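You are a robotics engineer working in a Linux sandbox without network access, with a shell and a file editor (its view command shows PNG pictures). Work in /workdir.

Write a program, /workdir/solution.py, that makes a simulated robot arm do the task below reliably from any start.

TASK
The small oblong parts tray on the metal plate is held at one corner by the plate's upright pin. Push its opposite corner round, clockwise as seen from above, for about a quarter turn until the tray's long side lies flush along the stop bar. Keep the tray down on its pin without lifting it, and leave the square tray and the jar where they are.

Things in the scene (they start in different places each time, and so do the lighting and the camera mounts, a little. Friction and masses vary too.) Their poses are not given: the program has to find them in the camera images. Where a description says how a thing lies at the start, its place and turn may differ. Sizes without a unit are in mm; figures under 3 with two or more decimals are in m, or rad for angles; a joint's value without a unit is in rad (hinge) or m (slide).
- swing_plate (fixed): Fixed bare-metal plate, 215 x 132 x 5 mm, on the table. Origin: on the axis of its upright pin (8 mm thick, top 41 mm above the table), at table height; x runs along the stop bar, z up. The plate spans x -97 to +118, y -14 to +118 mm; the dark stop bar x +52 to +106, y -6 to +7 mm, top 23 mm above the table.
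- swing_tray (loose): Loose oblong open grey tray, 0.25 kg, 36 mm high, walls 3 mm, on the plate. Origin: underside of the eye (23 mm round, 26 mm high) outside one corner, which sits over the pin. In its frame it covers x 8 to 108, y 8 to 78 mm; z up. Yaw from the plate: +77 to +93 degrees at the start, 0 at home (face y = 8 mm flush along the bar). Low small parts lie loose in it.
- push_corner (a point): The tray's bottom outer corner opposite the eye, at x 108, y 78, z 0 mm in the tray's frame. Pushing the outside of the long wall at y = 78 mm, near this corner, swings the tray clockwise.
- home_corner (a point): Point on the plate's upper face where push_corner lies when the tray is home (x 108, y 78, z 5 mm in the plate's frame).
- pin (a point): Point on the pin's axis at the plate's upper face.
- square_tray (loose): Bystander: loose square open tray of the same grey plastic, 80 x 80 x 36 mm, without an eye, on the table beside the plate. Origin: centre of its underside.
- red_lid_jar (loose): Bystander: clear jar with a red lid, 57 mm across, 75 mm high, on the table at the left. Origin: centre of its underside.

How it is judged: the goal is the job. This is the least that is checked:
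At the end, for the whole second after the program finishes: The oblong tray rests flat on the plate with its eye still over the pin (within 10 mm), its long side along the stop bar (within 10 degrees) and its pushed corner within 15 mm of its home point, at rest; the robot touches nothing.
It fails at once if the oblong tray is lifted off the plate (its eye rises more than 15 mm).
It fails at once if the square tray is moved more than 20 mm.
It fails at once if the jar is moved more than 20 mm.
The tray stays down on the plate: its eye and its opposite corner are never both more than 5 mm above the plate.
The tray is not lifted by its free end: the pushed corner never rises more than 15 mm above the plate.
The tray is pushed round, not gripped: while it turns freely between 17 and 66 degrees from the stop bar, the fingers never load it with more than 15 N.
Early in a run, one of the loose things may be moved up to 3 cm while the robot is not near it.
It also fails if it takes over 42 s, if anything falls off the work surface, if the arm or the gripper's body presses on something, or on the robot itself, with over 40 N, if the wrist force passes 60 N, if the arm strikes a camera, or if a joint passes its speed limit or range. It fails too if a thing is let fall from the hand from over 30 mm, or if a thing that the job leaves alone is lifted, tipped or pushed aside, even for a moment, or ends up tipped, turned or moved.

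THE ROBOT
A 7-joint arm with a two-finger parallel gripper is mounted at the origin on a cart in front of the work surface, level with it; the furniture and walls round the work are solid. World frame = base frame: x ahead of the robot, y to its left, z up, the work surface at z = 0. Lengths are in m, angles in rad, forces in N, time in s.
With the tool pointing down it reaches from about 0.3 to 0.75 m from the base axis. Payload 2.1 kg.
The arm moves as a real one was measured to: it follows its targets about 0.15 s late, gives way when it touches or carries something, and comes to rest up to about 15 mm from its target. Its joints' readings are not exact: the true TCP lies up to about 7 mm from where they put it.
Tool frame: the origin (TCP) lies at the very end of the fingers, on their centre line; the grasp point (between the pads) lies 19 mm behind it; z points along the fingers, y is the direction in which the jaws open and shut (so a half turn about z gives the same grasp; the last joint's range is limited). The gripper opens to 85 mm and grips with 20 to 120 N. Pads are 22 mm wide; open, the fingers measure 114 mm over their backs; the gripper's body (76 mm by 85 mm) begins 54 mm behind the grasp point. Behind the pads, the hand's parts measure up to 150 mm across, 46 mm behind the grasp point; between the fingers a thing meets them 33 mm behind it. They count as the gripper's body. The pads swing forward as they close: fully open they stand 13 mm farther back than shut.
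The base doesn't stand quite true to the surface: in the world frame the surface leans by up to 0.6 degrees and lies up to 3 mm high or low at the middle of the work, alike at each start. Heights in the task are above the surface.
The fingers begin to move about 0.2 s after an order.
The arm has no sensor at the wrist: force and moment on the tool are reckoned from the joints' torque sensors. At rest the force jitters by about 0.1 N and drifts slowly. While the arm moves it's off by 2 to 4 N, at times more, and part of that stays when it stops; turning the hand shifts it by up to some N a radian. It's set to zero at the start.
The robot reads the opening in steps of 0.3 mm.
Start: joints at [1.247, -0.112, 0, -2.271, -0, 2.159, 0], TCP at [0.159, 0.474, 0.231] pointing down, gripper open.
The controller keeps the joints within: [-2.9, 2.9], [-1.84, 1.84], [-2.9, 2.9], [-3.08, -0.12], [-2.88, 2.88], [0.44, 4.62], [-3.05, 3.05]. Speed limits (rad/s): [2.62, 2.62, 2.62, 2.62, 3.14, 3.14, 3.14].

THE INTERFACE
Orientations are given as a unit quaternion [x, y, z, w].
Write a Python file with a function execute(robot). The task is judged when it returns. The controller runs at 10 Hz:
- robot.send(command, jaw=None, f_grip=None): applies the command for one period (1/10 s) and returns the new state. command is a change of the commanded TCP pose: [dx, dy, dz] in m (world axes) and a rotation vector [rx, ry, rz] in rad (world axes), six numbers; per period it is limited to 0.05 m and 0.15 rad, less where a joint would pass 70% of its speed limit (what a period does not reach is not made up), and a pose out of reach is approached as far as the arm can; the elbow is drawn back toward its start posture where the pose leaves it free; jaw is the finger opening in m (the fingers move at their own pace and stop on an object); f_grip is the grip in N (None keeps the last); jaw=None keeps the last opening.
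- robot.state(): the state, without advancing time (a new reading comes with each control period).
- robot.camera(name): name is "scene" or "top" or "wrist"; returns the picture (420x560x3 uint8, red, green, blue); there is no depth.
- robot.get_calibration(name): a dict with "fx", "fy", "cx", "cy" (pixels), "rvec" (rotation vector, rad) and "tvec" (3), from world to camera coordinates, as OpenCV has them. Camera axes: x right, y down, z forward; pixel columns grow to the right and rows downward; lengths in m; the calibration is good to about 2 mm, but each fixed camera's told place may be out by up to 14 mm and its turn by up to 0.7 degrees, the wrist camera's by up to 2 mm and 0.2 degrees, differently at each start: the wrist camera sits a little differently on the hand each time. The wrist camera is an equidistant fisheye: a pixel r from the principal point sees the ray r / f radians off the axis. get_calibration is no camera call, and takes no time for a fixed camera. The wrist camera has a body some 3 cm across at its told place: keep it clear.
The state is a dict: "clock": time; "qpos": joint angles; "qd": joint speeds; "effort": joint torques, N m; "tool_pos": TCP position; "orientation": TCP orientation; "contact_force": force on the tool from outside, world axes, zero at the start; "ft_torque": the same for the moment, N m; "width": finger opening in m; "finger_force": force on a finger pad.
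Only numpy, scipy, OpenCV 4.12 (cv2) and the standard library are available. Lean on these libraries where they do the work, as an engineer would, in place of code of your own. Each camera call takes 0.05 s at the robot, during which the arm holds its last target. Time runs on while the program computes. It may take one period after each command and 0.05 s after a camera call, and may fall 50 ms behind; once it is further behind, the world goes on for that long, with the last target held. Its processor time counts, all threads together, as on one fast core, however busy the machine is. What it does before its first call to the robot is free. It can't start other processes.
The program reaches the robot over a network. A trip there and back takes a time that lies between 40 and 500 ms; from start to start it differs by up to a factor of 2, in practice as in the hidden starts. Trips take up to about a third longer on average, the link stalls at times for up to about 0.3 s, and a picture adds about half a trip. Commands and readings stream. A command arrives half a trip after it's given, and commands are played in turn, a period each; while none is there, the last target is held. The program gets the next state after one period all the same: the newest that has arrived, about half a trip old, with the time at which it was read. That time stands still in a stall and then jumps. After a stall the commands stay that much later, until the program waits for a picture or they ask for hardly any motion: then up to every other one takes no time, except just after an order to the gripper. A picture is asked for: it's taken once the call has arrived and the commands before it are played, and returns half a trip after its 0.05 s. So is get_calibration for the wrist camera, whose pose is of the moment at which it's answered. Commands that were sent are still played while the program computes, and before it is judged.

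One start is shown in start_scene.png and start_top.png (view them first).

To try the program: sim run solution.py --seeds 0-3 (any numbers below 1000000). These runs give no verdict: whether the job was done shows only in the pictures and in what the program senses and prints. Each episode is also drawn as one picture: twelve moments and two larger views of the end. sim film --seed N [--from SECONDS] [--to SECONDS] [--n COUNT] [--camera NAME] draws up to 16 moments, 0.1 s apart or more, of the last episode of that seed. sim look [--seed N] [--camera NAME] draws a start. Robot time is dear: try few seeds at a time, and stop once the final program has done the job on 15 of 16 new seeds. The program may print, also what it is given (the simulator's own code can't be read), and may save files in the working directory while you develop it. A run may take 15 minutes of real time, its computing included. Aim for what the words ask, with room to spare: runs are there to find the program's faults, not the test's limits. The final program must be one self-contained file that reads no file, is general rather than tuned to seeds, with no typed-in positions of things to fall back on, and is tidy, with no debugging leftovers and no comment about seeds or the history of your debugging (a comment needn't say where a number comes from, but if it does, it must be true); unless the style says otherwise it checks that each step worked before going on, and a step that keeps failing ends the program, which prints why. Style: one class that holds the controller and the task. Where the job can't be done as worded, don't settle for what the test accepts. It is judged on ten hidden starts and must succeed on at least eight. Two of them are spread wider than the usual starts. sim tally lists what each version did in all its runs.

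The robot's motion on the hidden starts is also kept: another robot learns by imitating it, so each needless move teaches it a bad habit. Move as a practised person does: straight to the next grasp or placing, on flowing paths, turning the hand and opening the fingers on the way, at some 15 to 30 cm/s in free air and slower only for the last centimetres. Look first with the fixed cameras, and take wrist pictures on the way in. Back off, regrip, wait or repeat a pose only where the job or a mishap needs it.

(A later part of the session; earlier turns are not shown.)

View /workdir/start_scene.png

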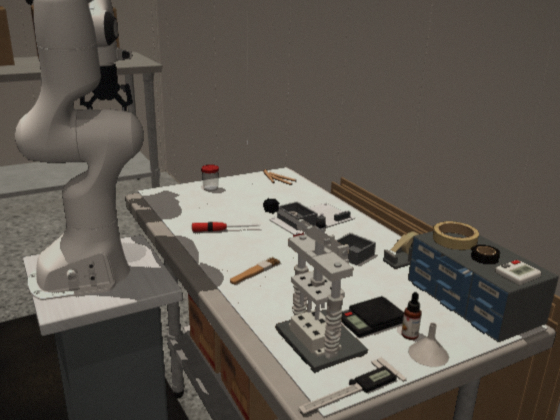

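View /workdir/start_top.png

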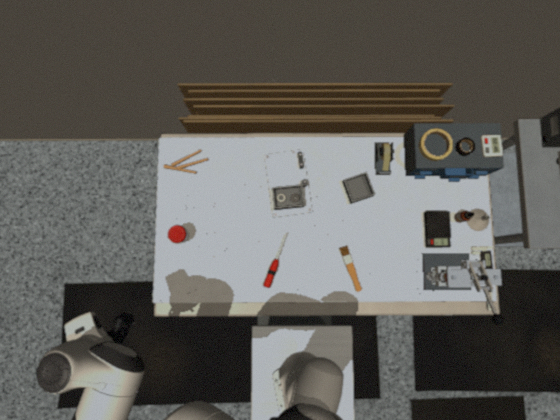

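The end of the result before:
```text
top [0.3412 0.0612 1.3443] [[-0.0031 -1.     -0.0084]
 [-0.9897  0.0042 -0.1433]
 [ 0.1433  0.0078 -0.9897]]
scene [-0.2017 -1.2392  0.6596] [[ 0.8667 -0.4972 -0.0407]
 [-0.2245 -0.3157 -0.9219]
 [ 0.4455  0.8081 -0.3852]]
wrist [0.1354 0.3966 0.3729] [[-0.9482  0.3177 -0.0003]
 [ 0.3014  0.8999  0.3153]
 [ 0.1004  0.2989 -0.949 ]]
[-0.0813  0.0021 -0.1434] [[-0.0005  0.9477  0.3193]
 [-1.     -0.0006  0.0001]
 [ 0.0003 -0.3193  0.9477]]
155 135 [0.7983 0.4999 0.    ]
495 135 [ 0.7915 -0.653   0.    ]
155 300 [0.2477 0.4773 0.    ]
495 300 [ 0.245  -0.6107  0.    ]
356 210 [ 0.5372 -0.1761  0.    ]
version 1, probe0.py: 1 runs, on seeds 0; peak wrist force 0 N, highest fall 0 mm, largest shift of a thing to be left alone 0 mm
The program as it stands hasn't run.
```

```bash
cd /workdir; cat > coarse.py <<'E'
import numpy as np, cv2
from scipy import fft, ndimage
from scipy.spatial.transform import Rotation as R
CELL=0.003; X0,Y0=0.18,-0.576; SH=(224,384)
YAWS=np.radians(np.arange(0,360,5))
def rot(a): return np.array([[np.cos(a),-np.sin(a)],[np.sin(a),np.cos(a)]])
def rect(x0,x1,y0,y1): return np.array([[x0,y0],[x1,y0],[x1,y1],[x0,y1]])
t=np.linspace(0,2*np.pi,16,endpoint=False)
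EYE=0.0115*np.c_[np.cos(t),np.sin(t)]
TRAY=rect(.008,.108,.008,.078); BAR=rect(.052,.106,-.006,.007)
def spec(polys,a,per):
    k=4;n=50
    m=np.zeros((2*n*k,2*n*k),np.float32)
    for p in polys:
        q=((p@rot(a).T)/CELL+n+.5)*k-.5
        cv2.fillPoly(m,[np.round(q[:,::-1]).astype(np.int32)],1)
    m=cv2.resize(m,(2*n,2*n),interpolation=cv2.INTER_AREA)
    f=np.zeros(SH,np.float32); f[:2*n,:2*n]=m*CELL/per
    return np.conj(fft.rfft2(np.roll(f,(-n,-n),(0,1))))
TS=np.array([spec([TRAY,EYE],a,.39) for a in YAWS]); BS=np.array([spec([BAR],a,.134) for a in YAWS])
def find(img,c):
    i,j=np.mgrid[:SH[0],:SH[1]]
    P=np.stack([X0+i*CELL,Y0+j*CELL,np.full(SH,.03)],-1)
    Q=P@R.from_rotvec(c['rvec']).as_matrix().T+c['tvec']
    u=(c['fx']*Q[...,0]/Q[...,2]+c['cx']).astype('f4');v=(c['fy']*Q[...,1]/Q[...,2]+c['cy']).astype('f4')
    g=np.log(cv2.cvtColor(img,cv2.COLOR_RGB2GRAY).astype('f4')+10)
    L=cv2.remap(g,u,v,cv2.INTER_LINEAR,borderMode=cv2.BORDER_REPLICATE)
    gx,gy=np.gradient(cv2.GaussianBlur(L,(0,0),.6))
    n=np.sqrt(gx**2+gy**2+.06**2)
    D=fft.rfft2(np.gradient(gx/n,axis=0)+np.gradient(gy/n,axis=1))
    T=fft.irfft2(TS*D,SH);B=fft.irfft2(BS*D,SH)
    best=[]
    for k in range(72):
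        ks=(k+np.arange(14,21))%72
        S=cv2.dilate(B[k],np.ones((3,3)))*.5+T[ks].max(0)
        a,b=np.unravel_index(S.argmax(),SH); kk=ks[T[ks,a,b].argmax()]
        best.append((S[a,b],X0+a*CELL,Y0+b*CELL,YAWS[k],YAWS[kk],B[k,a,b],T[kk,a,b]))
    best.sort(reverse=True)
    sec=[b for b in best if np.hypot(b[1]-best[0][1],b[2]-best[0][2])>.025][0]
    return best[0],sec
if __name__=='__main__':
    import pickle,time
    c=pickle.load(open('data/p0.pkl','rb'))['top'][1]
    out=[]
    for s in range(80):
        im=cv2.imread(f'data/top_{s}.png'); t0=time.time(); b,sec=find(im[...,::-1].copy(),c)
        print(s,np.round(b[:3],3),np.round(np.degrees(b[3:5])),np.round(b[5:],2),'2nd',round(float(sec[0]),2),round(time.time()-t0,2))
        big=cv2.resize(im,None,fx=2,fy=2,interpolation=cv2.INTER_CUBIC)
        K=np.array([[c['fx'],0,c['cx']],[0,c['fy'],c['cy']],[0,0,1]])
        pr=lambda p:cv2.projectPoints(np.c_[p,np.full(len(p),.03)],c['rvec'],c['tvec'],K,None)[0][:,0]*2+.5
        for p,a in((TRAY,b[4]),(EYE,b[4]),(BAR,b[3])):
            cv2.polylines(big,[np.round(pr(p@rot(a).T+b[1:3])).astype('i4')],True,(0,0,255))
        u,v=pr(np.array([b[1:3]]))[0].astype(int)
        out.append(big[v-90:v+90,u-110:u+50])
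    cv2.imwrite('v.png',np.vstack([np.hstack(out[i:i+10]) for i in range(0,80,10)]))
E
python3 coarse.py
```

View /workdir/v.png

```text
0 [ 1.38   0.531 -0.174] [355.  80.] [0.91 0.93] 2nd 0.81 0.11
1 [1.282 0.501 0.213] [15. 95.] [0.79 0.85] 2nd 0.94 0.07
2 [ 1.114  0.606 -0.096] [ 0. 80.] [0.75 0.74] 2nd 1.02 0.07
3 [1.328 0.546 0.081] [ 5. 90.] [0.86 0.88] 2nd 0.89 0.07
4 [ 1.338  0.552 -0.096] [355.  80.] [0.87 0.89] 2nd 0.85 0.07
5 [1.298 0.543 0.156] [ 0. 80.] [0.85 0.86] 2nd 0.84 0.07
6 [ 1.268  0.576 -0.156] [ 0. 75.] [0.84 0.84] 2nd 0.88 0.07
7 [1.304 0.465 0.231] [355.  80.] [0.86 0.87] 2nd 1.15 0.07
8 [ 1.326  0.6   -0.138] [10. 90.] [0.57 0.89] 2nd 0.82 0.07
9 [1.338 0.558 0.141] [10. 85.] [0.88 0.9 ] 2nd 0.86 0.07
10 [ 1.354  0.564 -0.114] [355.  80.] [0.67 0.91] 2nd 0.94 0.07
11 [ 1.245  0.54  -0.072] [350.  80.] [0.78 0.84] 2nd 0.92 0.07
12 [1.356 0.486 0.144] [355.  70.] [0.87 0.92] 2nd 0.87 0.07
13 [1.328 0.591 0.021] [ 0. 75.] [0.76 0.89] 2nd 0.89 0.07
14 [1.301 0.489 0.177] [ 10. 100.] [0.79 0.86] 2nd 0.8 0.07
15 [ 1.161  0.585 -0.168] [355.  80.] [0.55 0.75] 2nd 0.93 0.07
16 [1.358 0.507 0.159] [ 0. 80.] [0.88 0.92] 2nd 0.92 0.07
17 [ 1.274  0.57  -0.162] [ 0. 80.] [0.78 0.84] 2nd 1.09 0.07
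18 [1.369 0.558 0.117] [355.  85.] [0.79 0.93] 2nd 0.84 0.07
19 [1.358 0.534 0.15 ] [355.  75.] [0.86 0.92] 2nd 0.83 0.07
20 [1.189 0.588 0.012] [ 5. 85.] [0.72 0.8 ] 2nd 0.9 0.07
21 [ 1.307  0.495 -0.084] [350.  85.] [0.85 0.88] 2nd 0.83 0.07
22 [1.306 0.594 0.018] [ 5. 90.] [0.76 0.89] 2nd 0.89 0.07
23 [ 1.29   0.588 -0.081] [355.  70.] [0.86 0.86] 2nd 0.9 0.07
24 [1.228 0.582 0.081] [ 0. 95.] [0.73 0.82] 2nd 1.0 0.07
25 [ 1.199  0.477 -0.273] [ 0. 80.] [0.86 0.77] 2nd 0.86 0.07
26 [ 1.363  0.618 -0.084] [ 10. 100.] [0.85 0.92] 2nd 0.81 0.07
27 [1.313 0.561 0.15 ] [355.  90.] [0.78 0.86] 2nd 0.94 0.07
28 [ 1.28   0.603 -0.012] [355.  85.] [0.71 0.85] 2nd 0.92 0.07
29 [ 1.4    0.564 -0.111] [ 0. 90.] [0.81 0.96] 2nd 0.84 0.07
30 [ 1.255  0.552 -0.177] [10. 95.] [0.76 0.84] 2nd 0.98 0.07
31 [1.281 0.576 0.099] [ 0. 90.] [0.81 0.86] 2nd 0.83 0.07
32 [1.324 0.603 0.039] [ 0. 85.] [0.8 0.9] 2nd 0.82 0.08
33 [1.297 0.495 0.144] [355.  75.] [0.7 0.9] 2nd 0.81 0.09
34 [ 1.273  0.555 -0.117] [10. 95.] [0.84 0.84] 2nd 0.93 0.08
35 [ 1.309  0.609 -0.03 ] [ 15. 105.] [0.82 0.87] 2nd 0.8 0.08
36 [ 1.305  0.507 -0.156] [ 0. 90.] [0.7  0.88] 2nd 0.82 0.08
37 [1.329 0.498 0.117] [ 5. 90.] [0.72 0.9 ] 2nd 0.87 0.08
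38 [ 1.332  0.516 -0.126] [ 5. 95.] [0.75 0.9 ] 2nd 0.79 0.08
39 [1.324 0.498 0.162] [ 0. 80.] [0.75 0.9 ] 2nd 1.06 0.08
40 [1.268 0.579 0.063] [355.  75.] [0.87 0.82] 2nd 0.78 0.08
41 [ 1.354  0.54  -0.168] [10. 90.] [0.78 0.9 ] 2nd 0.76 0.08
42 [ 1.257  0.555 -0.081] [ 5. 95.] [0.74 0.85] 2nd 0.8 0.08
43 [ 1.309  0.606 -0.105] [10. 95.] [0.84 0.86] 2nd 0.93 0.08
44 [ 1.255  0.609 -0.123] [ 15. 105.] [0.82 0.84] 2nd 0.88 0.09
45 [ 1.295  0.576 -0.048] [ 10. 100.] [0.79 0.86] 2nd 0.86 0.09
46 [ 1.301  0.609 -0.147] [ 5. 95.] [0.82 0.87] 2nd 1.04 0.09
47 [ 1.272  0.552 -0.18 ] [355.  80.] [0.82 0.83] 2nd 1.09 0.09
48 [ 1.273  0.582 -0.045] [10. 90.] [0.78 0.85] 2nd 0.85 0.1
49 [ 1.331  0.57  -0.081] [ 5. 85.] [0.87 0.89] 2nd 0.92 0.09
50 [ 1.231  0.576 -0.09 ] [20. 95.] [0.74 0.83] 2nd 0.88 0.09
51 [1.303 0.597 0.054] [355.  75.] [0.78 0.87] 2nd 0.96 0.08
52 [1.316 0.534 0.096] [350.  70.] [0.79 0.9 ] 2nd 0.82 0.08
53 [ 1.352  0.621 -0.015] [ 10. 100.] [0.87 0.9 ] 2nd 0.83 0.08
54 [1.303 0.546 0.126] [ 5. 85.] [0.77 0.88] 2nd 0.76 0.08
55 [1.313 0.531 0.198] [355.  75.] [0.72 0.89] 2nd 0.81 0.08
56 [ 1.254  0.564 -0.168] [ 10. 100.] [0.71 0.83] 2nd 0.96 0.09
57 [ 1.334  0.51  -0.156] [ 0. 90.] [0.9  0.88] 2nd 0.86 0.09
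58 [1.307 0.534 0.198] [355.  85.] [0.84 0.87] 2nd 0.86 0.09
59 [1.314 0.564 0.051] [ 0. 80.] [0.76 0.88] 2nd 0.85 0.09
60 [1.187 0.591 0.105] [ 15. 100.] [0.78 0.78] 2nd 0.91 0.09
61 [1.276 0.531 0.138] [10. 95.] [0.82 0.85] 2nd 0.99 0.09
62 [1.268 0.522 0.189] [ 0. 80.] [0.67 0.85] 2nd 0.82 0.09
63 [1.271 0.552 0.126] [ 0. 80.] [0.74 0.84] 2nd 0.8 0.09
64 [1.312 0.561 0.102] [ 0. 85.] [0.84 0.89] 2nd 0.89 0.09
65 [1.169 0.519 0.198] [ 0. 90.] [0.74 0.77] 2nd 0.79 0.09
66 [1.333 0.513 0.108] [ 5. 85.] [0.72 0.88] 2nd 0.81 0.09
67 [1.248 0.495 0.135] [355.  90.] [0.7  0.84] 2nd 0.88 0.09
68 [ 1.299  0.567 -0.051] [ 5. 95.] [0.83 0.87] 2nd 0.82 0.09
69 [ 1.306  0.588 -0.063] [ 10. 100.] [0.82 0.87] 2nd 0.83 0.09
70 [ 1.23   0.594 -0.087] [15. 90.] [0.8  0.83] 2nd 0.78 0.09
71 [ 1.26   0.612 -0.159] [10. 85.] [0.77 0.83] 2nd 0.85 0.09
72 [1.275 0.561 0.024] [355.  80.] [0.85 0.85] 2nd 0.77 0.09
73 [1.279 0.591 0.054] [15. 95.] [0.82 0.87] 2nd 0.81 0.09
74 [1.122 0.612 0.054] [ 5. 95.] [0.77 0.71] 2nd 0.81 0.09
75 [ 1.357  0.543 -0.099] [10. 85.] [0.76 0.91] 2nd 0.94 0.1
76 [ 1.387  0.639 -0.201] [10. 90.] [0.9  0.94] 2nd 1.01 0.09
77 [1.215 0.477 0.165] [ 0. 75.] [0.76 0.81] 2nd 0.91 0.08
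78 [1.288 0.516 0.195] [10. 95.] [0.81 0.85] 2nd 0.82 0.08
79 [ 1.348  0.579 -0.039] [350.  70.] [0.86 0.9 ] 2nd 0.82 0.08
```

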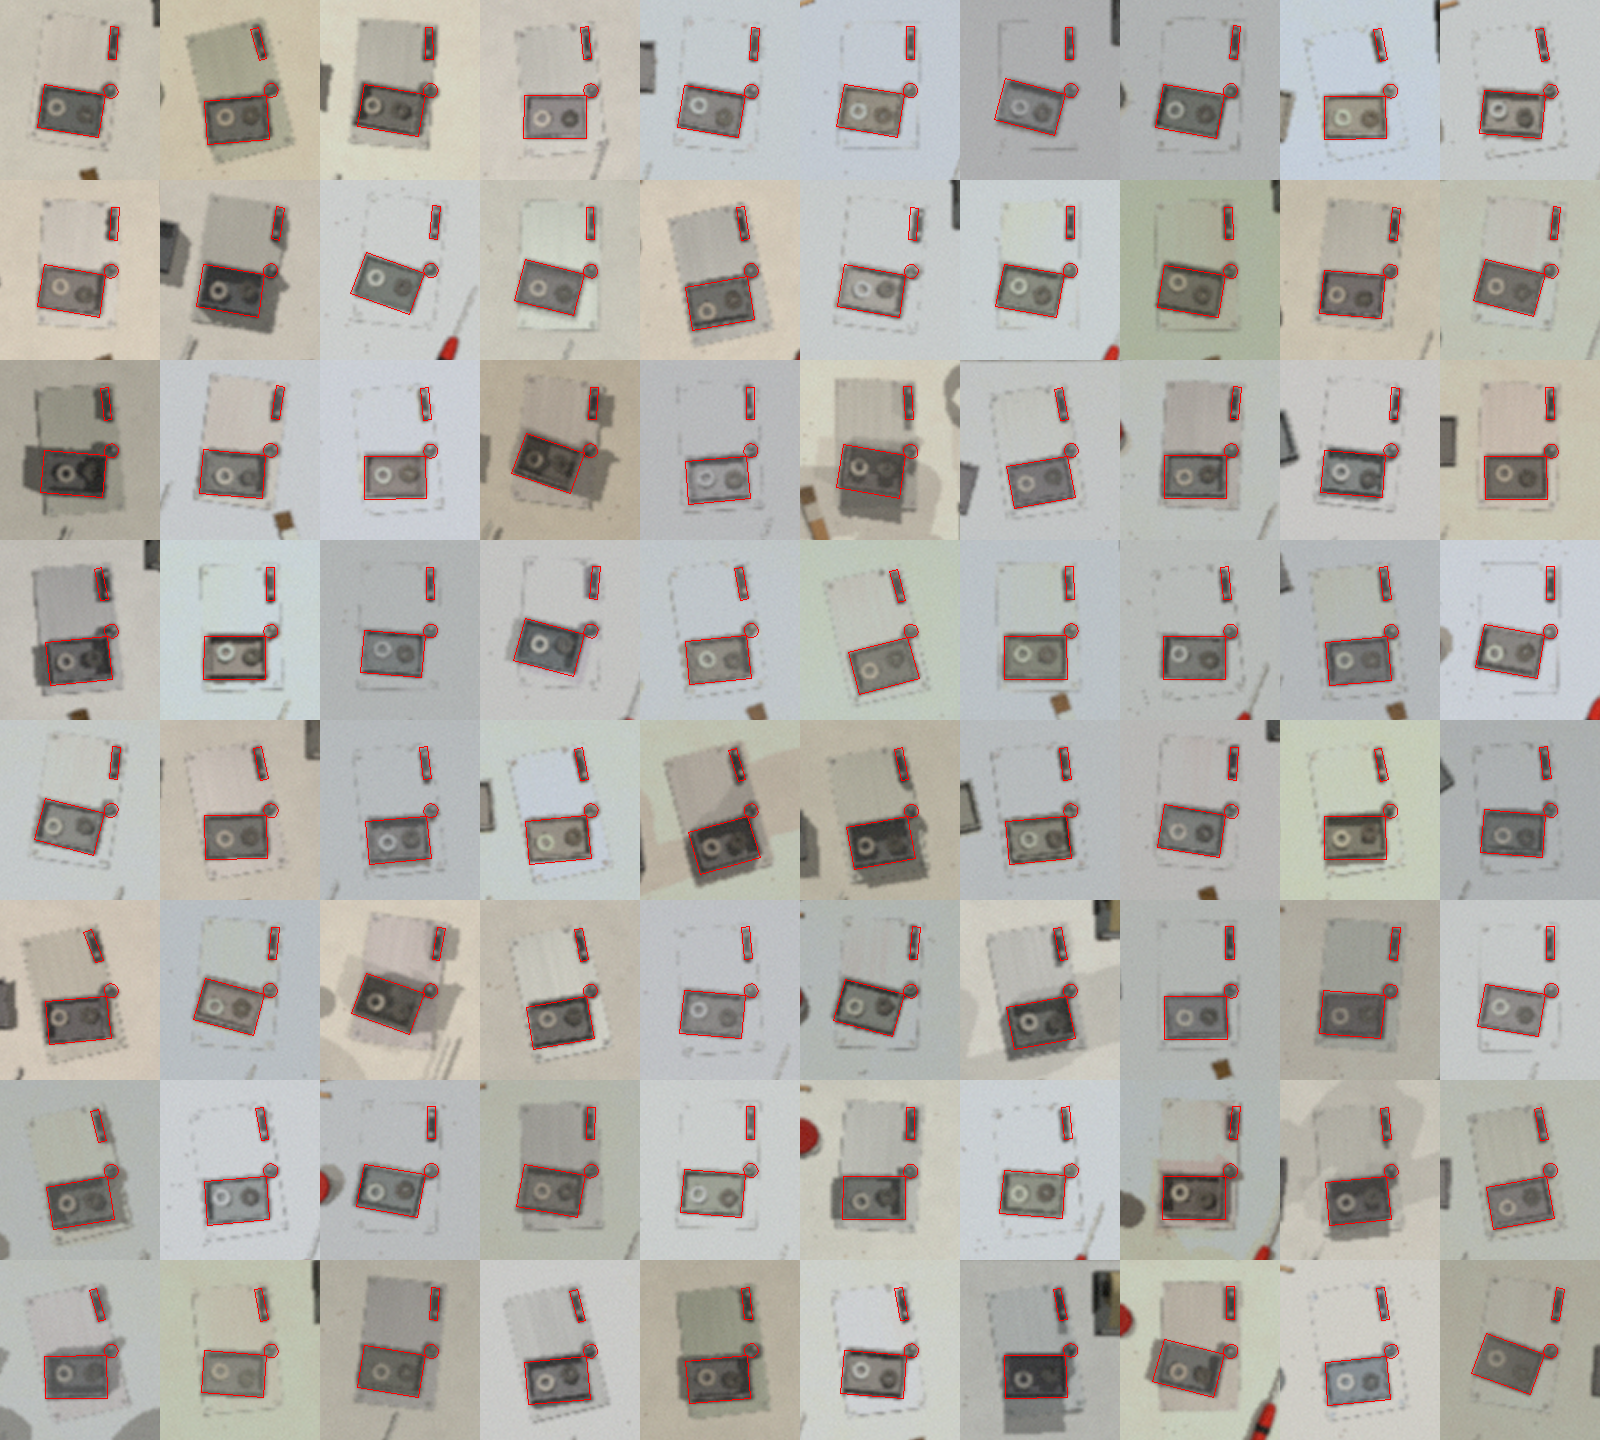

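```bash
cd /workdir; (sed '/^if __name__/,$d' coarse.py; cat <<'E'
import pickle,time
def execute(robot):
    s=robot.state(); log=[]; pics=[]
    top=robot.camera('top'); ct=robot.get_calibration('top'); cw=robot.get_calibration('wrist'); s0=robot.state()
    b,_=find(top,ct); print(b)
    p=np.array(s['tool_pos']); Rc=R.from_quat(s['orientation'])
    def go(p1,yaw,T,hold):
        nonlocal p,Rc
        p0=p.copy();R0=Rc; R1=R.from_euler('z',yaw)*R.from_euler('x',np.pi); w=(R1*R0.inv()).as_rotvec()
        n=int(T*10)
        for k in range(1,n+hold+1):
            u=min(1,k/n); u=.5-.5*np.cos(np.pi*u)
            pn=p0+u*(p1-p0); Rn=R.from_rotvec(w*u)*R0
            st=robot.send(np.r_[pn-p,(Rn*Rc.inv()).as_rotvec()],jaw=0.0); p,Rc=pn,Rn
            log.append((p.copy(),Rc.as_quat(),st))
    def pic():
        im=robot.camera('wrist'); sa=robot.state(); c=robot.get_calibration('wrist'); sb=robot.state(); pics.append((im,c,sa,sb))
    xy=np.array(b[1:3])+rot(b[4])@[.09,.105]
    go(np.r_[xy,.14],b[4],3.3,0); pic(); pic()
    go(np.r_[xy,.09],b[4],.8,3); pic()
    for a in np.linspace(b[4],b[3],5)[1:]:
        go(np.r_[np.array(b[1:3])+rot(a)@[.09,.105],.09],a,.8,0)
    go(p,a,.1,5); pic()
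    pickle.dump(dict(top=top,ct=ct,cw=cw,s0=s0,b=b,log=log,pics=pics),open(f'data/p1_{b[1]:.3f}_{b[2]:.3f}.pkl','wb'))
E
) > probe1.py; sim run probe1.py --seeds 20;sim run probe1.py --seeds 8; sim run probe1.py --seeds 25; ls data/*.pkl
cat > an1.py <<'E'
import pickle,glob,cv2,numpy as np
from scipy.spatial.transform import Rotation as R
np.set_printoptions(precision=1,suppress=True,linewidth=200)
rows=[]
for n,f in enumerate(sorted(glob.glob('data/p1_*'))):
    d=pickle.load(open(f,'rb')); print(f)
    def he(c,s):
        Rc=R.from_rotvec(c['rvec']);Rt=R.from_quat(s['orientation'])
        return Rt.inv().apply(-Rc.inv().apply(c['tvec'])-s['tool_pos'])*1e3,(Rt.inv()*Rc.inv()).as_rotvec()*1e3
    print(he(d['cw'],d['s0']),d['s0']['clock'])
    for im,c,sa,sb in d['pics']: print(he(c,sa),he(c,sb),sa['clock'],sb['clock'])
    if n==0:
      for p,q,s in d['log']: print(round(s['clock'],2),p*1e3,(s['tool_pos']-p)*1e3,np.degrees((R.from_quat(s['orientation'])*R.from_quat(q).inv()).as_rotvec()),s['contact_force'],round(s['width'],4))
    rows.append(np.hstack([d['pics'][i][0][...,::-1] for i in (1,2,3)]))
cv2.imwrite('v.png',np.vstack(rows))
E
python3 an1.py
```

View /workdir/v.png

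```text
seed 20: ran (11.62 s, 0.17 s of it while the program computed)
  peaks (forces smoothed over 0.04 s; joint_speed as a share of its limit): {'wrist_N': 2.29, 'joint_speed': 0.23}
  printed:
    (np.float32(1.1739243), np.float64(0.567), np.float64(-0.029999999999999916), np.float64(0.08726646259971647), np.float64(1.4835298641951802), np.float32(0.7134317), np.float32(0.7873427))
seed 20 drawn, picture: /workdir/pics/film_2_20.png
1 run
seed 8: ran (11.54 s, 0.17 s of it while the program computed)
  peaks (forces smoothed over 0.04 s; joint_speed as a share of its limit): {'wrist_N': 3.46, 'joint_speed': 0.31}
  printed:
    (np.float32(1.2633821), np.float64(0.5880000000000001), np.float64(-0.16799999999999993), np.float64(0.17453292519943295), np.float64(1.5707963267948966), np.float32(0.8428261), np.float32(0.8187228))
seed 8 drawn, picture: /workdir/pics/film_3_8.png
1 run
seed 25: ran (11.19 s, 0.12 s of it while the program computed)
  peaks (forces smoothed over 0.04 s; joint_speed as a share of its limit): {'wrist_N': 0.79, 'joint_speed': 0.27}
  printed:
    (np.float32(1.1998509), np.float64(0.456), np.float64(-0.30599999999999994), np.float64(0.0), np.float64(1.4835298641951802), np.float32(0.7978122), np.float32(0.77374214))
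seed 25 drawn, picture: /workdir/pics/film_4_25.png
1 run
data/p0.pkl
data/p1_0.456_-0.306.pkl
data/p1_0.567_-0.030.pkl
data/p1_0.588_-0.168.pkl
data/p1_0.456_-0.306.pkl
(array([ -81.3,    2.1, -143.4]), array([ -255.2,   254.9, -1556.3])) 0.2417
(array([ -82. ,    3.1, -142.8]), array([ -249.9,   255.4, -1557.3])) (array([ -81.4,    2.1, -143.4]), array([ -255.7,   254.9, -1556.2])) 3.8833 3.975
(array([ -81.5,    2.1, -143.4]), array([ -255.1,   254.8, -1556.1])) (array([ -81.3,    2.1, -143.4]), array([ -255.2,   254.9, -1556.4])) 4.1333 4.2417
(array([ -81.7,    2. , -143.8]), array([ -256.1,   254.3, -1556.3])) (array([ -81.3,    2.1, -143.4]), array([ -255.2,   254.9, -1556.3])) 5.5417 5.6167
(array([ -81.3,    2.1, -143.3]), array([ -254.6,   256.2, -1555.4])) (array([ -81.3,    2.1, -143.4]), array([ -255.2,   254.8, -1556.3])) 9.7583 9.85
0.47 [159.5 472.3 229. ] [-0.5  1.5  0.2] [-0.  0. -0.] [ 0.   0.1 -0.3] 0.0853
0.57 [160.8 467.7 228.4] [-1.8  6.2  0.8] [-0.   0.  -0.1] [-0.1 -0.  -0.1] 0.0853
0.67 [163.1 460.1 227.4] [-4.1 13.8  1.8] [-0.   0.  -0.3] [-0.  -0.1 -0. ] 0.0853
0.74 [166.2 449.5 226. ] [-7.1 24.2  3. ] [-0.   0.  -0.5] [-0.3  0.4  0.4] 0.0767
0.86 [170.2 436.  224.2] [-9.8 34.4  2.3] [-0.3  0.1 -1. ] [-1.4  0.7  1.3] 0.0602
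0.97 [174.9 419.8 222.1] [-11.2  42.4   0.9] [-0.8  0.4 -1.5] [-2.8  1.6  1.3] 0.044
1.05 [180.5 401.  219.6] [-12.9  51.6   1.3] [-1.1  0.5 -1.9] [-2.3  1.1  2.1] 0.0308
1.18 [186.7 379.8 216.8] [-12.9  53.8   2.1] [-1.5  0.8 -2.1] [-1.  2.  1.] 0.0111
1.27 [193.6 356.3 213.8] [-14.8  60.1   3.7] [-1.7  1.  -2.4] [-2.5  1.6  0.6] 0.0003
1.35 [201.1 330.9 210.4] [-17.2  68.    5.4] [-2.   1.1 -2.6] [-2.6  1.5  0.9] 0.0
1.44 [209.1 303.6 206.9] [-19.1  74.    6.6] [-2.2  1.3 -2.8] [-1.2  0.4  0.8] 0.0
1.56 [217.6 274.8 203.1] [-18.7  73.3   6.7] [-2.5  1.4 -2.9] [-1.7  1.1  1.5] 0.0
1.67 [226.4 244.7 199.2] [-18.4  74.1   7. ] [-2.6  1.6 -3. ] [-2.8  1.1  1.7] 0.0
1.77 [235.5 213.6 195.1] [-18.6  76.8   7.4] [-2.5  1.7 -3.2] [-2.5  0.8  0.7] 0.0
1.87 [244.9 181.8 190.9] [-19.3  80.6   8. ] [-2.3  1.7 -3.3] [-2.7 -0.2  3.1] 0.0
1.97 [254.4 149.5 186.7] [-19.2  83.4   8.3] [-2.   1.6 -3.4] [-1.2  1.2  1.8] 0.0
2.07 [263.9 117.1 182.5] [-18.2  84.6   8.2] [-1.6  1.5 -3.5] [-0.1  0.7  1.1] 0.0
2.17 [273.4  84.9 178.2] [-17.2  84.8   8.2] [-1.1  1.3 -3.5] [-2.   0.5 -0.7] 0.0
2.27 [282.7  53.1 174.1] [-16.5  80.8   8.2] [-0.7  1.2 -3.5] [-1.5  0.5  0.4] 0.0
2.37 [291.9  22.  170. ] [-17.5  81.8   9.2] [-0.4  1.  -3.5] [-1.   1.8  1.8] 0.0
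2.47 [300.7  -8.1 166.1] [-17.7  79.5  10.1] [-0.1  0.8 -3.5] [-1.5  0.8  1. ] 0.0
2.57 [309.2 -36.9 162.3] [-18.8  76.5  10.2] [ 0.2  0.6 -3.4] [-0.2  0.5  2.6] 0.0
2.67 [317.2 -64.2 158.7] [-22.1  70.6   8.8] [ 0.3  0.7 -3.2] [-2.1  0.6  1.4] 0.0
2.77 [324.7 -89.7 155.4] [-25.1  70.   10. ] [ 0.6  0.7 -3.1] [-1.4 -0.7  0.5] 0.0
2.88 [ 331.6 -113.1  152.3] [-25.2  64.5  11.6] [ 1.   0.5 -2.9] [-1.8  0.6  1.4] 0.0
2.96 [ 337.8 -134.3  149.5] [-25.3  65.   12.8] [ 1.4  0.3 -2.8] [-1.   0.6  1.6] 0.0
3.07 [ 343.4 -153.1  147.1] [-23.1  58.8  12.3] [ 1.7  0.  -2.7] [-0.3  0.   1.4] 0.0
3.17 [ 348.1 -169.3  145. ] [-20.9  52.3  11.3] [ 1.6 -0.1 -2.4] [-1.6  0.5  2.1] 0.0
3.27 [ 352.1 -182.8  143.2] [-18.7  44.1   9.9] [ 1.  -0.2 -2. ] [-3.  -0.1  0.7] 0.0
3.37 [ 355.2 -193.4  141.8] [-16.5  36.9   8.7] [ 0.8 -0.2 -1.7] [-1.6  0.7  1.3] 0.0
3.48 [ 357.4 -201.   140.8] [-13.8  28.7   7.3] [ 0.7 -0.  -1.4] [-1.5  1.1  1.4] 0.0
3.57 [ 358.8 -205.6  140.2] [-11.6  22.2   6.2] [ 0.6  0.1 -1.2] [-2.5  1.9  1.1] 0.0
3.67 [ 359.2 -207.2  140. ] [-9.1 14.4  4.7] [ 0.5  0.3 -1. ] [-1.8  0.5  0.6] 0.0
4.35 [ 359.2 -207.2  138.1] [-5.7  1.4  1.2] [ 0.1  1.2 -0.5] [-2.5  1.1  1.4] 0.0
4.44 [ 359.2 -207.2  132.7] [-5.7  1.4  6.7] [ 0.1  1.2 -0.6] [-2.5  1.4  1.3] 0.0
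4.54 [ 359.2 -207.2  124.6] [-5.2  1.8 15.4] [ 0.3  1.  -0.6] [-2.4  1.4  1.5] 0.0
4.64 [ 359.2 -207.2  115. ] [-4.5  1.7 24.4] [ 0.5  0.9 -0.6] [-2.5  0.9  2. ] 0.0
4.74 [ 359.2 -207.2  105.4] [-4.2  2.  29.8] [ 0.6  0.8 -0.6] [-2.5  1.6  2.2] 0.0
4.84 [ 359.2 -207.2   97.3] [-4.7  3.1 29.7] [ 0.8  0.7 -0.6] [-2.5  1.7  2.2] 0.0
4.95 [ 359.2 -207.2   91.9] [-5.3  4.  24.1] [ 0.8  0.8 -0.5] [-1.4  0.7  1.3] 0.0
5.05 [ 359.2 -207.2   90. ] [-5.5  3.9 16.3] [ 0.7  1.  -0.5] [-1.6  1.7  1.7] 0.0
5.13 [ 359.2 -207.2   90. ] [-5.4  3.2  9.5] [ 0.6  1.1 -0.5] [-2.4 -0.4  1. ] 0.0
5.24 [ 359.2 -207.2   90. ] [-5.2  2.1  3.2] [ 0.3  1.4 -0.5] [-2.   1.1  1.3] 0.0
5.34 [ 359.2 -207.2   90. ] [-5.3  1.6  0.2] [ 0.1  1.6 -0.5] [-1.6  0.6  1.3] 0.0
5.72 [ 360.9 -206.1   90. ] [-6.6 -0.6  1. ] [0.1 1.4 0.3] [-1.5  0.5  1.2] 0.0
5.82 [ 365.5 -203.    90. ] [-11.1  -3.5   1.1] [0.2 1.4 2.6] [-1.6  0.5  1.2] 0.0
5.9 [ 372.3 -198.4   90. ] [-17.3  -7.2   1.4] [0.3 1.3 5.9] [-1.9  0.9  1.1] 0.0
6.03 [ 380.4 -193.    90. ] [-22.5  -8.7   2.1] [0.7 1.  9.3] [-2.7  1.   0.7] 0.0
6.09 [ 388.6 -187.6   90. ] [-27.5 -11.    2.5] [ 0.8  0.7 12.1] [-3.2  1.   0.6] 0.0
6.22 [ 395.4 -183.    90. ] [-24.6  -7.7   3.8] [ 0.8  0.5 11.5] [-2.   0.8  2.7] 0.0
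6.33 [ 400.  -179.9   90. ] [-20.3  -4.6   4.2] [ 0.7  0.4 10.1] [-2.3  0.8  2.5] 0.0
6.42 [ 401.6 -178.8   90. ] [-14.7  -1.1   3.8] [0.5 0.5 7.7] [-2.  -0.5  1.4] 0.0
6.52 [ 403.5 -178.4   90. ] [-10.8   1.6   2.7] [0.4 0.6 5.6] [-1.8 -0.5  1.2] 0.0
6.62 [ 408.9 -177.2   90. ] [-13.2   1.3   1.4] [0.3 0.7 6. ] [-1.3 -0.9  0.7] 0.0
6.72 [ 417.  -175.4   90. ] [-19.8  -1.    0.7] [0.3 0.8 8.2] [-2.5 -0.7  0.6] 0.0
6.83 [ 426.5 -173.3   90. ] [-25.8  -3.    1.5] [ 0.3  0.6 10.2] [-3.5 -0.3  1.6] 0.0
6.91 [ 436.1 -171.2   90. ] [-29.7  -3.8   2.8] [ 0.3  0.3 12.1] [-2.8 -0.2  1.7] 0.0
7.02 [ 444.1 -169.4   90. ] [-27.5  -2.8   4.4] [ 0.1 -0.1 11.9] [-2.4  0.9  1.3] 0.0
7.12 [ 449.5 -168.2   90. ] [-22.5  -1.4   4.6] [-0.1 -0.3 10.4] [-2.1  1.2  2.9] 0.0
7.21 [ 451.4 -167.8   90. ] [-15.4  -0.3   3.9] [-0.2 -0.4  7.9] [-0.8  1.4  3.2] 0.0
7.22 [ 453.3 -168.1   90. ] [-15.9   0.2   3.6] [-0.3 -0.4  8.2] [-0.4  1.   3.5] 0.0
7.41 [ 458.8 -168.9   90. ] [-10.5   1.3   0.7] [-0.5 -0.4  6.1] [-1.6  1.4  2.6] 0.0
7.49 [ 467.  -170.2   90. ] [-17.4   1.9  -0.3] [-0.5 -0.3  8.7] [-2.3  1.9  2.9] 0.0
7.6 [ 476.6 -171.7   90. ] [-27.    2.4  -0.7] [-0.5 -0.2 12.2] [-2.3  1.7  2.1] 0.0
7.72 [ 486.3 -173.1   90. ] [-34.8   3.5   0.4] [-0.5 -0.4 15.2] [-1.8  1.4  1.9] 0.0
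7.83 [ 494.4 -174.4   90. ] [-37.1   4.3   2.3] [-0.7 -0.8 16.4] [-1.9  1.4  1.5] 0.0
7.91 [ 499.9 -175.2   90. ] [-35.5   4.3   3.5] [-0.8 -1.1 16.2] [-2.7  0.5  1.7] 0.0
8.01 [ 501.8 -175.5   90. ] [-27.7   3.2   4.1] [-1.  -1.4 13.4] [-2.1  1.3  1.6] 0.0
8.12 [ 503.5 -176.5   90. ] [-18.7   2.5   3.5] [-1.1 -1.4 10.1] [-1.9  1.7  1.8] 0.0
8.21 [ 508.3 -179.3   90. ] [-15.6   3.7   2.5] [-1.1 -1.3  9.4] [-1.6  2.   3. ] 0.0
8.28 [ 515.5 -183.4   90. ] [-17.8   6.8   1.4] [-1.2 -1.2 10.8] [-0.3  1.9  1.8] 0.0
8.28 [ 523.9 -188.3   90. ] [-26.2  11.7   1.4] [-1.2 -1.2 14.9] [-0.3  1.9  1.8] 0.0
8.28 [ 532.4 -193.1   90. ] [-34.7  16.5   1.4] [-1.3 -1.1 18.9] [-0.3  1.9  1.8] 0.0
8.62 [ 539.5 -197.3   90. ] [-31.9  15.3   0.9] [-1.2 -1.1 16.7] [-2.3  1.   0.8] 0.0
8.72 [ 544.3 -200.    90. ] [-30.4  14.    2.7] [-1.3 -1.2 16. ] [-2.2  1.4  2.2] 0.0
8.81 [ 546. -201.   90.] [-26.   11.4   3.4] [-1.3 -1.3 13.9] [-2.1  1.   1.9] 0.0
8.92 [ 546. -201.   90.] [-17.2   6.2   3.5] [-1.3 -1.3  9.8] [-0.6  0.3  2. ] 0.0
9.0 [ 546. -201.   90.] [-10.6   2.4   2.8] [-1.4 -1.3  6.9] [-0.2  1.   1.5] 0.0
9.11 [ 546. -201.   90.] [-4.1 -1.4  1.4] [-1.4 -1.2  4. ] [-0.5  0.6  2. ] 0.0
9.22 [ 546. -201.   90.] [-0.4 -3.2 -0.3] [-1.3 -1.1  2.3] [-0.2  1.   1.6] 0.0
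9.32 [ 546. -201.   90.] [ 0.4 -3.1 -1.1] [-1.2 -1.   1.8] [-0.4  1.1  1.2] 0.0
9.42 [ 546. -201.   90.] [ 0.6 -2.7 -1.2] [-1.1 -1.1  1.5] [-1.2  1.3  1.9] 0.0
data/p1_0.567_-0.030.pkl
(array([ -81.3,    2.1, -143.4]), array([ -255.2,   254.9, -1556.3])) 0.2667
(array([ -80.8,    2.6, -143.1]), array([ -254.3,   254.9, -1557.7])) (array([ -81.3,    2.1, -143.4]), array([ -255.2,   254.9, -1556.3])) 4.075 4.1917
(array([ -81.5,    2.1, -143.4]), array([ -255.2,   254.9, -1556.1])) (array([ -81.3,    2.1, -143.4]), array([ -255.2,   254.9, -1556.3])) 4.3917 4.4917
(array([ -81.4,    2.1, -143.3]), array([ -255.5,   255.2, -1556. ])) (array([ -81.3,    2.1, -143.4]), array([ -255.2,   254.9, -1556.3])) 5.825 5.925
(array([ -81.3,    2. , -143.3]), array([ -253.6,   256.4, -1555.1])) (array([ -81.3,    2.1, -143.4]), array([ -255.2,   254.9, -1556.3])) 10.1333 10.25
data/p1_0.588_-0.168.pkl
(array([ -81.3,    2.1, -143.4]), array([ -255.2,   254.9, -1556.3])) 0.325
(array([ -81.5,    3.4, -142.7]), array([ -253.1,   255.2, -1558. ])) (array([ -81.4,    2.1, -143.4]), array([ -255.3,   254.9, -1556.2])) 4.1833 4.3083
(array([ -81.5,    2.1, -143.4]), array([ -255.2,   254.9, -1556.2])) (array([ -81.3,    2.1, -143.4]), array([ -255.2,   254.9, -1556.3])) 4.4833 4.6333
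(array([ -81.4,    2.1, -143.2]), array([ -256.1,   255.4, -1555.9])) (array([ -81.3,    2.1, -143.4]), array([ -255.2,   254.9, -1556.3])) 5.95 6.05
(array([ -81.3,    2.1, -143.3]), array([ -254.2,   256.8, -1555.1])) (array([ -81.3,    2.1, -143.4]), array([ -255.2,   254.9, -1556.3])) 10.075 10.1833
```

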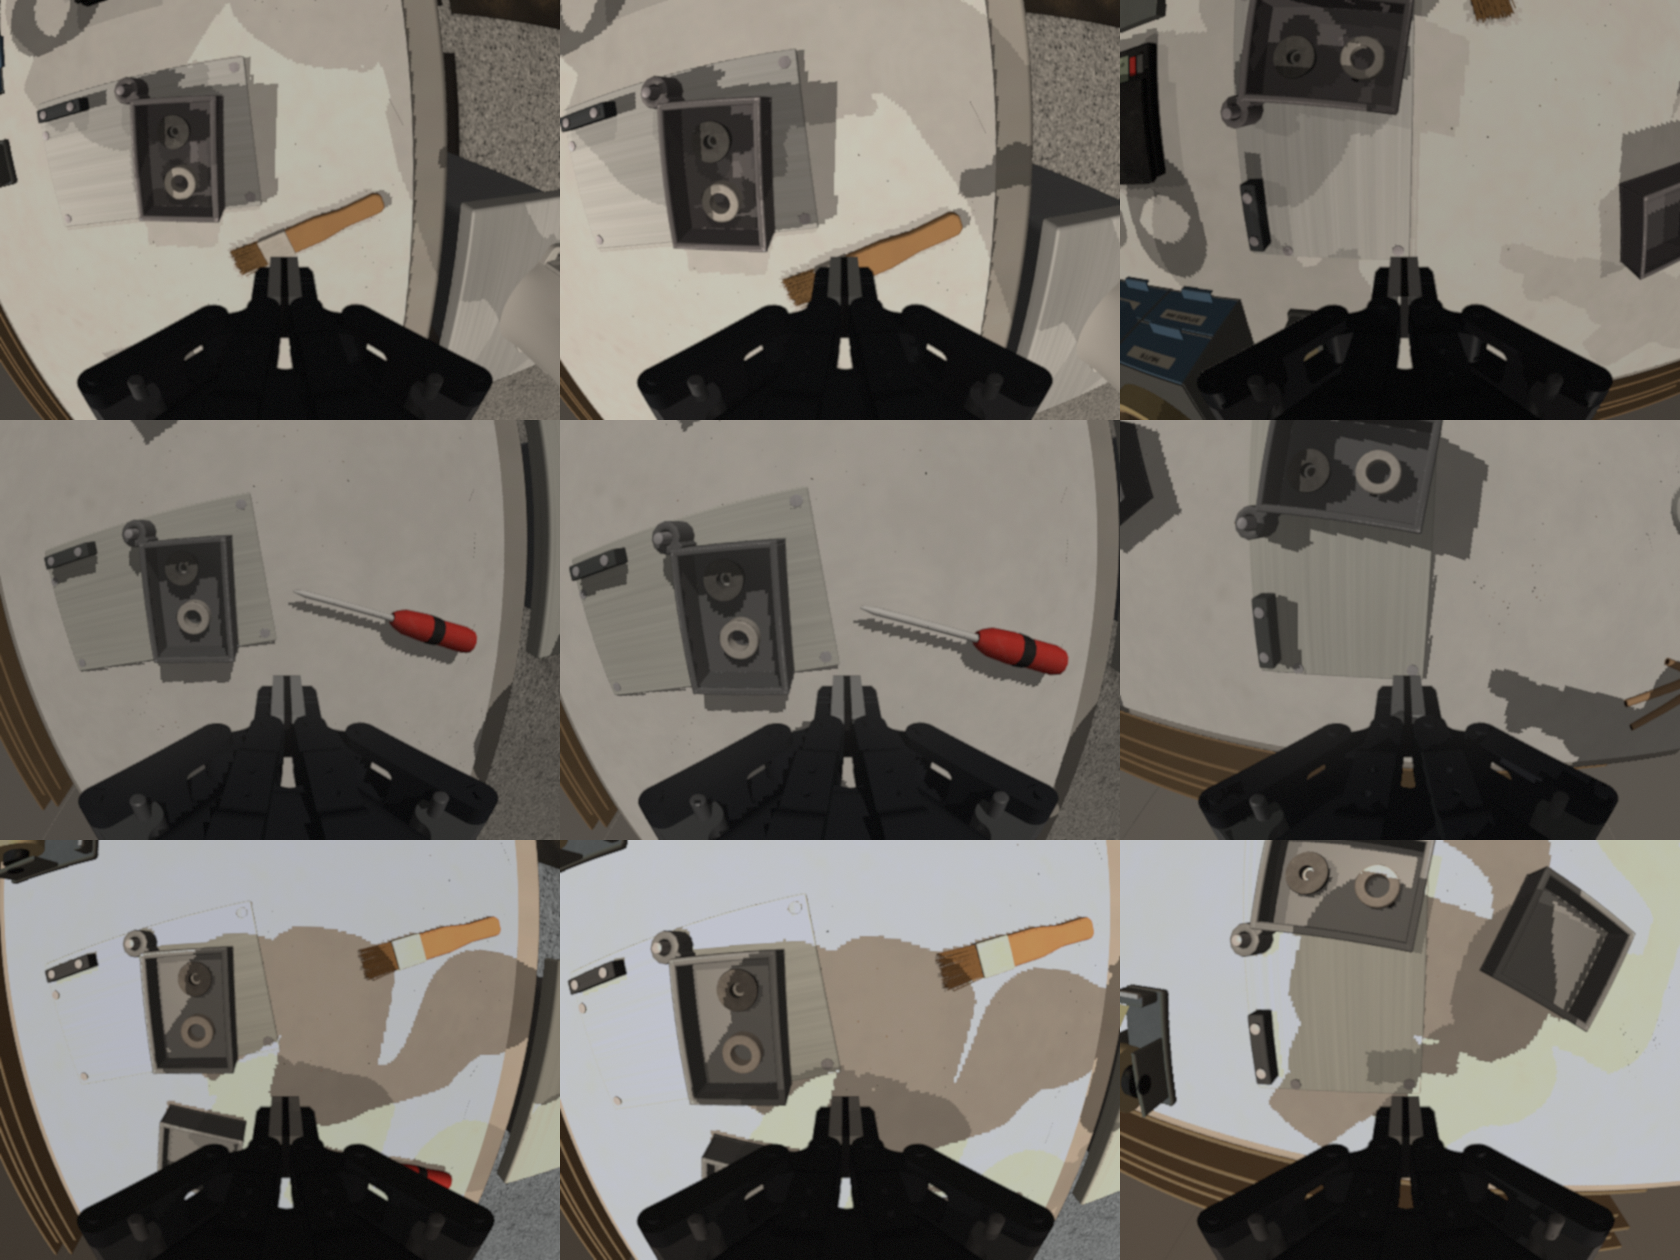

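```bash
cd /workdir; cat > sq.py <<'E'
from coarse import *
import coarse,pickle
c=pickle.load(open('data/p0.pkl','rb'))['top'][1]
SQ=rect(-.04,.04,-.04,.04); A=np.radians(np.arange(0,90,5)); SS=np.array([spec([SQ],a,.32) for a in A])
res=[]
for s in range(80):
    img=cv2.imread(f'data/top_{s}.png')[...,::-1].copy(); b,_=find(img,c)
    i,j=np.mgrid[:SH[0],:SH[1]]
    P=np.stack([X0+i*CELL,Y0+j*CELL,np.full(SH,.03)],-1)
    Q=P@R.from_rotvec(c['rvec']).as_matrix().T+c['tvec']
    u=(c['fx']*Q[...,0]/Q[...,2]+c['cx']).astype('f4');v=(c['fy']*Q[...,1]/Q[...,2]+c['cy']).astype('f4')
    L=cv2.remap(np.log(cv2.cvtColor(img,cv2.COLOR_RGB2GRAY).astype('f4')+10),u,v,1,borderMode=1)
    gx,gy=np.gradient(cv2.GaussianBlur(L,(0,0),.6)); n=np.sqrt(gx**2+gy**2+.06**2)
    S=fft.irfft2(SS*fft.rfft2(np.gradient(gx/n,axis=0)+np.gradient(gy/n,axis=1)),SH)
    ctr=np.array(b[1:3])+rot(b[4])@[.058,.043]
    S[:,np.linalg.norm(P[...,:2]-ctr,axis=-1)<.06]=0; S[:,P[...,1]<-.3]=0
    k,a,bb=np.unravel_index(S.argmax(),S.shape)
    q=P[a,bb,:2]; loc=rot(A[k]).T@(np.array(b[1:3])-q); d=np.linalg.norm(np.maximum(abs(loc)-.04,0))
    im=cv2.remap(img,u,v,1).astype(int); red=((im[...,0]-im[...,1:].max(-1)>50)&(im[...,1]<.55*im[...,0])&(P[...,1]>.15)).astype('u1')
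    dt=cv2.distanceTransform(red,2,3); jr=P[np.unravel_index(dt.argmax(),SH)][:2]; jr=np.array([.341,.061])+(jr-[.341,.061])*1.269/1.314
    res.append((round(d*1e3),s,np.round(rot(b[3]).T@(q-b[1:3])*1e3),round(float(S.max()),2),np.round(rot(b[3]).T@(jr-b[1:3])*1e3)))
for r in sorted(res,key=lambda r:r[0]):
    if r[2][1]>0 and r[0]<175: print(r)
print(sorted([(round(np.linalg.norm(r[4])),r[1],r[4].tolist()) for r in res])[:8])
E
python3 sq.py; python3 -c "
import pickle,cv2,glob,numpy as np
o=[]
for f in sorted(glob.glob('data/p1*')):
    d=pickle.load(open(f,'rb')); print(d['cw']); o.append(cv2.resize((255*(d['pics'][1][0][230:370,220:350,::-1]/255)**.5).astype('u1'),None,fx=4,fy=4,interpolation=2))
cv2.imwrite('v.png',np.hstack(o))"
```

View /workdir/v.png

View /workdir/pics/film_3_8.png

```text
(152, 26, array([-22., 205.]), 0.92, array([-34., 446.]))
(153, 28, array([ -3., 202.]), 0.89, array([-193.,  407.]))
(155, 4, array([ 22., 198.]), 0.89, array([-109.,  464.]))
(155, 8, array([ -0., 207.]), 0.86, array([-89., 514.]))
(155, 29, array([ 15., 195.]), 0.92, array([-95., 510.]))
(159, 11, array([  8., 199.]), 0.89, array([-165.,  379.]))
(161, 49, array([ 75., 204.]), 0.91, array([-33., 409.]))
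(161, 50, array([ 46., 197.]), 0.84, array([ 85., 477.]))
(161, 69, array([ 14., 202.]), 0.88, array([  6., 498.]))
(171, 68, array([  4., 213.]), 0.88, array([-91., 445.]))
(173, 45, array([ -8., 215.]), 0.85, array([-87., 452.]))
[(176, 65, [49.0, 169.0]), (184, 62, [-32.0, 181.0]), (185, 77, [45.0, 179.0]), (193, 55, [-35.0, 190.0]), (197, 7, [-27.0, 195.0]), (198, 27, [7.0, 198.0]), (199, 39, [-34.0, 196.0]), (201, 1, [47.0, 195.0])]
{'fx': 325.19226210127806, 'fy': 325.19226210127806, 'cx': 281.69033822337803, 'cy': 205.82339733928973, 'rvec': array([-0.49096188, -3.01152478, -0.48717781]), 'tvec': array([ 0.00245417, -0.51530008,  0.22171425])}
{'fx': 325.19226210127806, 'fy': 325.19226210127806, 'cx': 281.69033822337803, 'cy': 205.82339733928973, 'rvec': array([-0.49096226, -3.01152469, -0.48717762]), 'tvec': array([ 0.00245297, -0.51530139,  0.22170976])}
{'fx': 325.19226210127806, 'fy': 325.19226210127806, 'cx': 281.69033822337803, 'cy': 205.82339733928973, 'rvec': array([-0.49096227, -3.01152466, -0.48717777]), 'tvec': array([ 0.00244846, -0.51530097,  0.22171178])}
```

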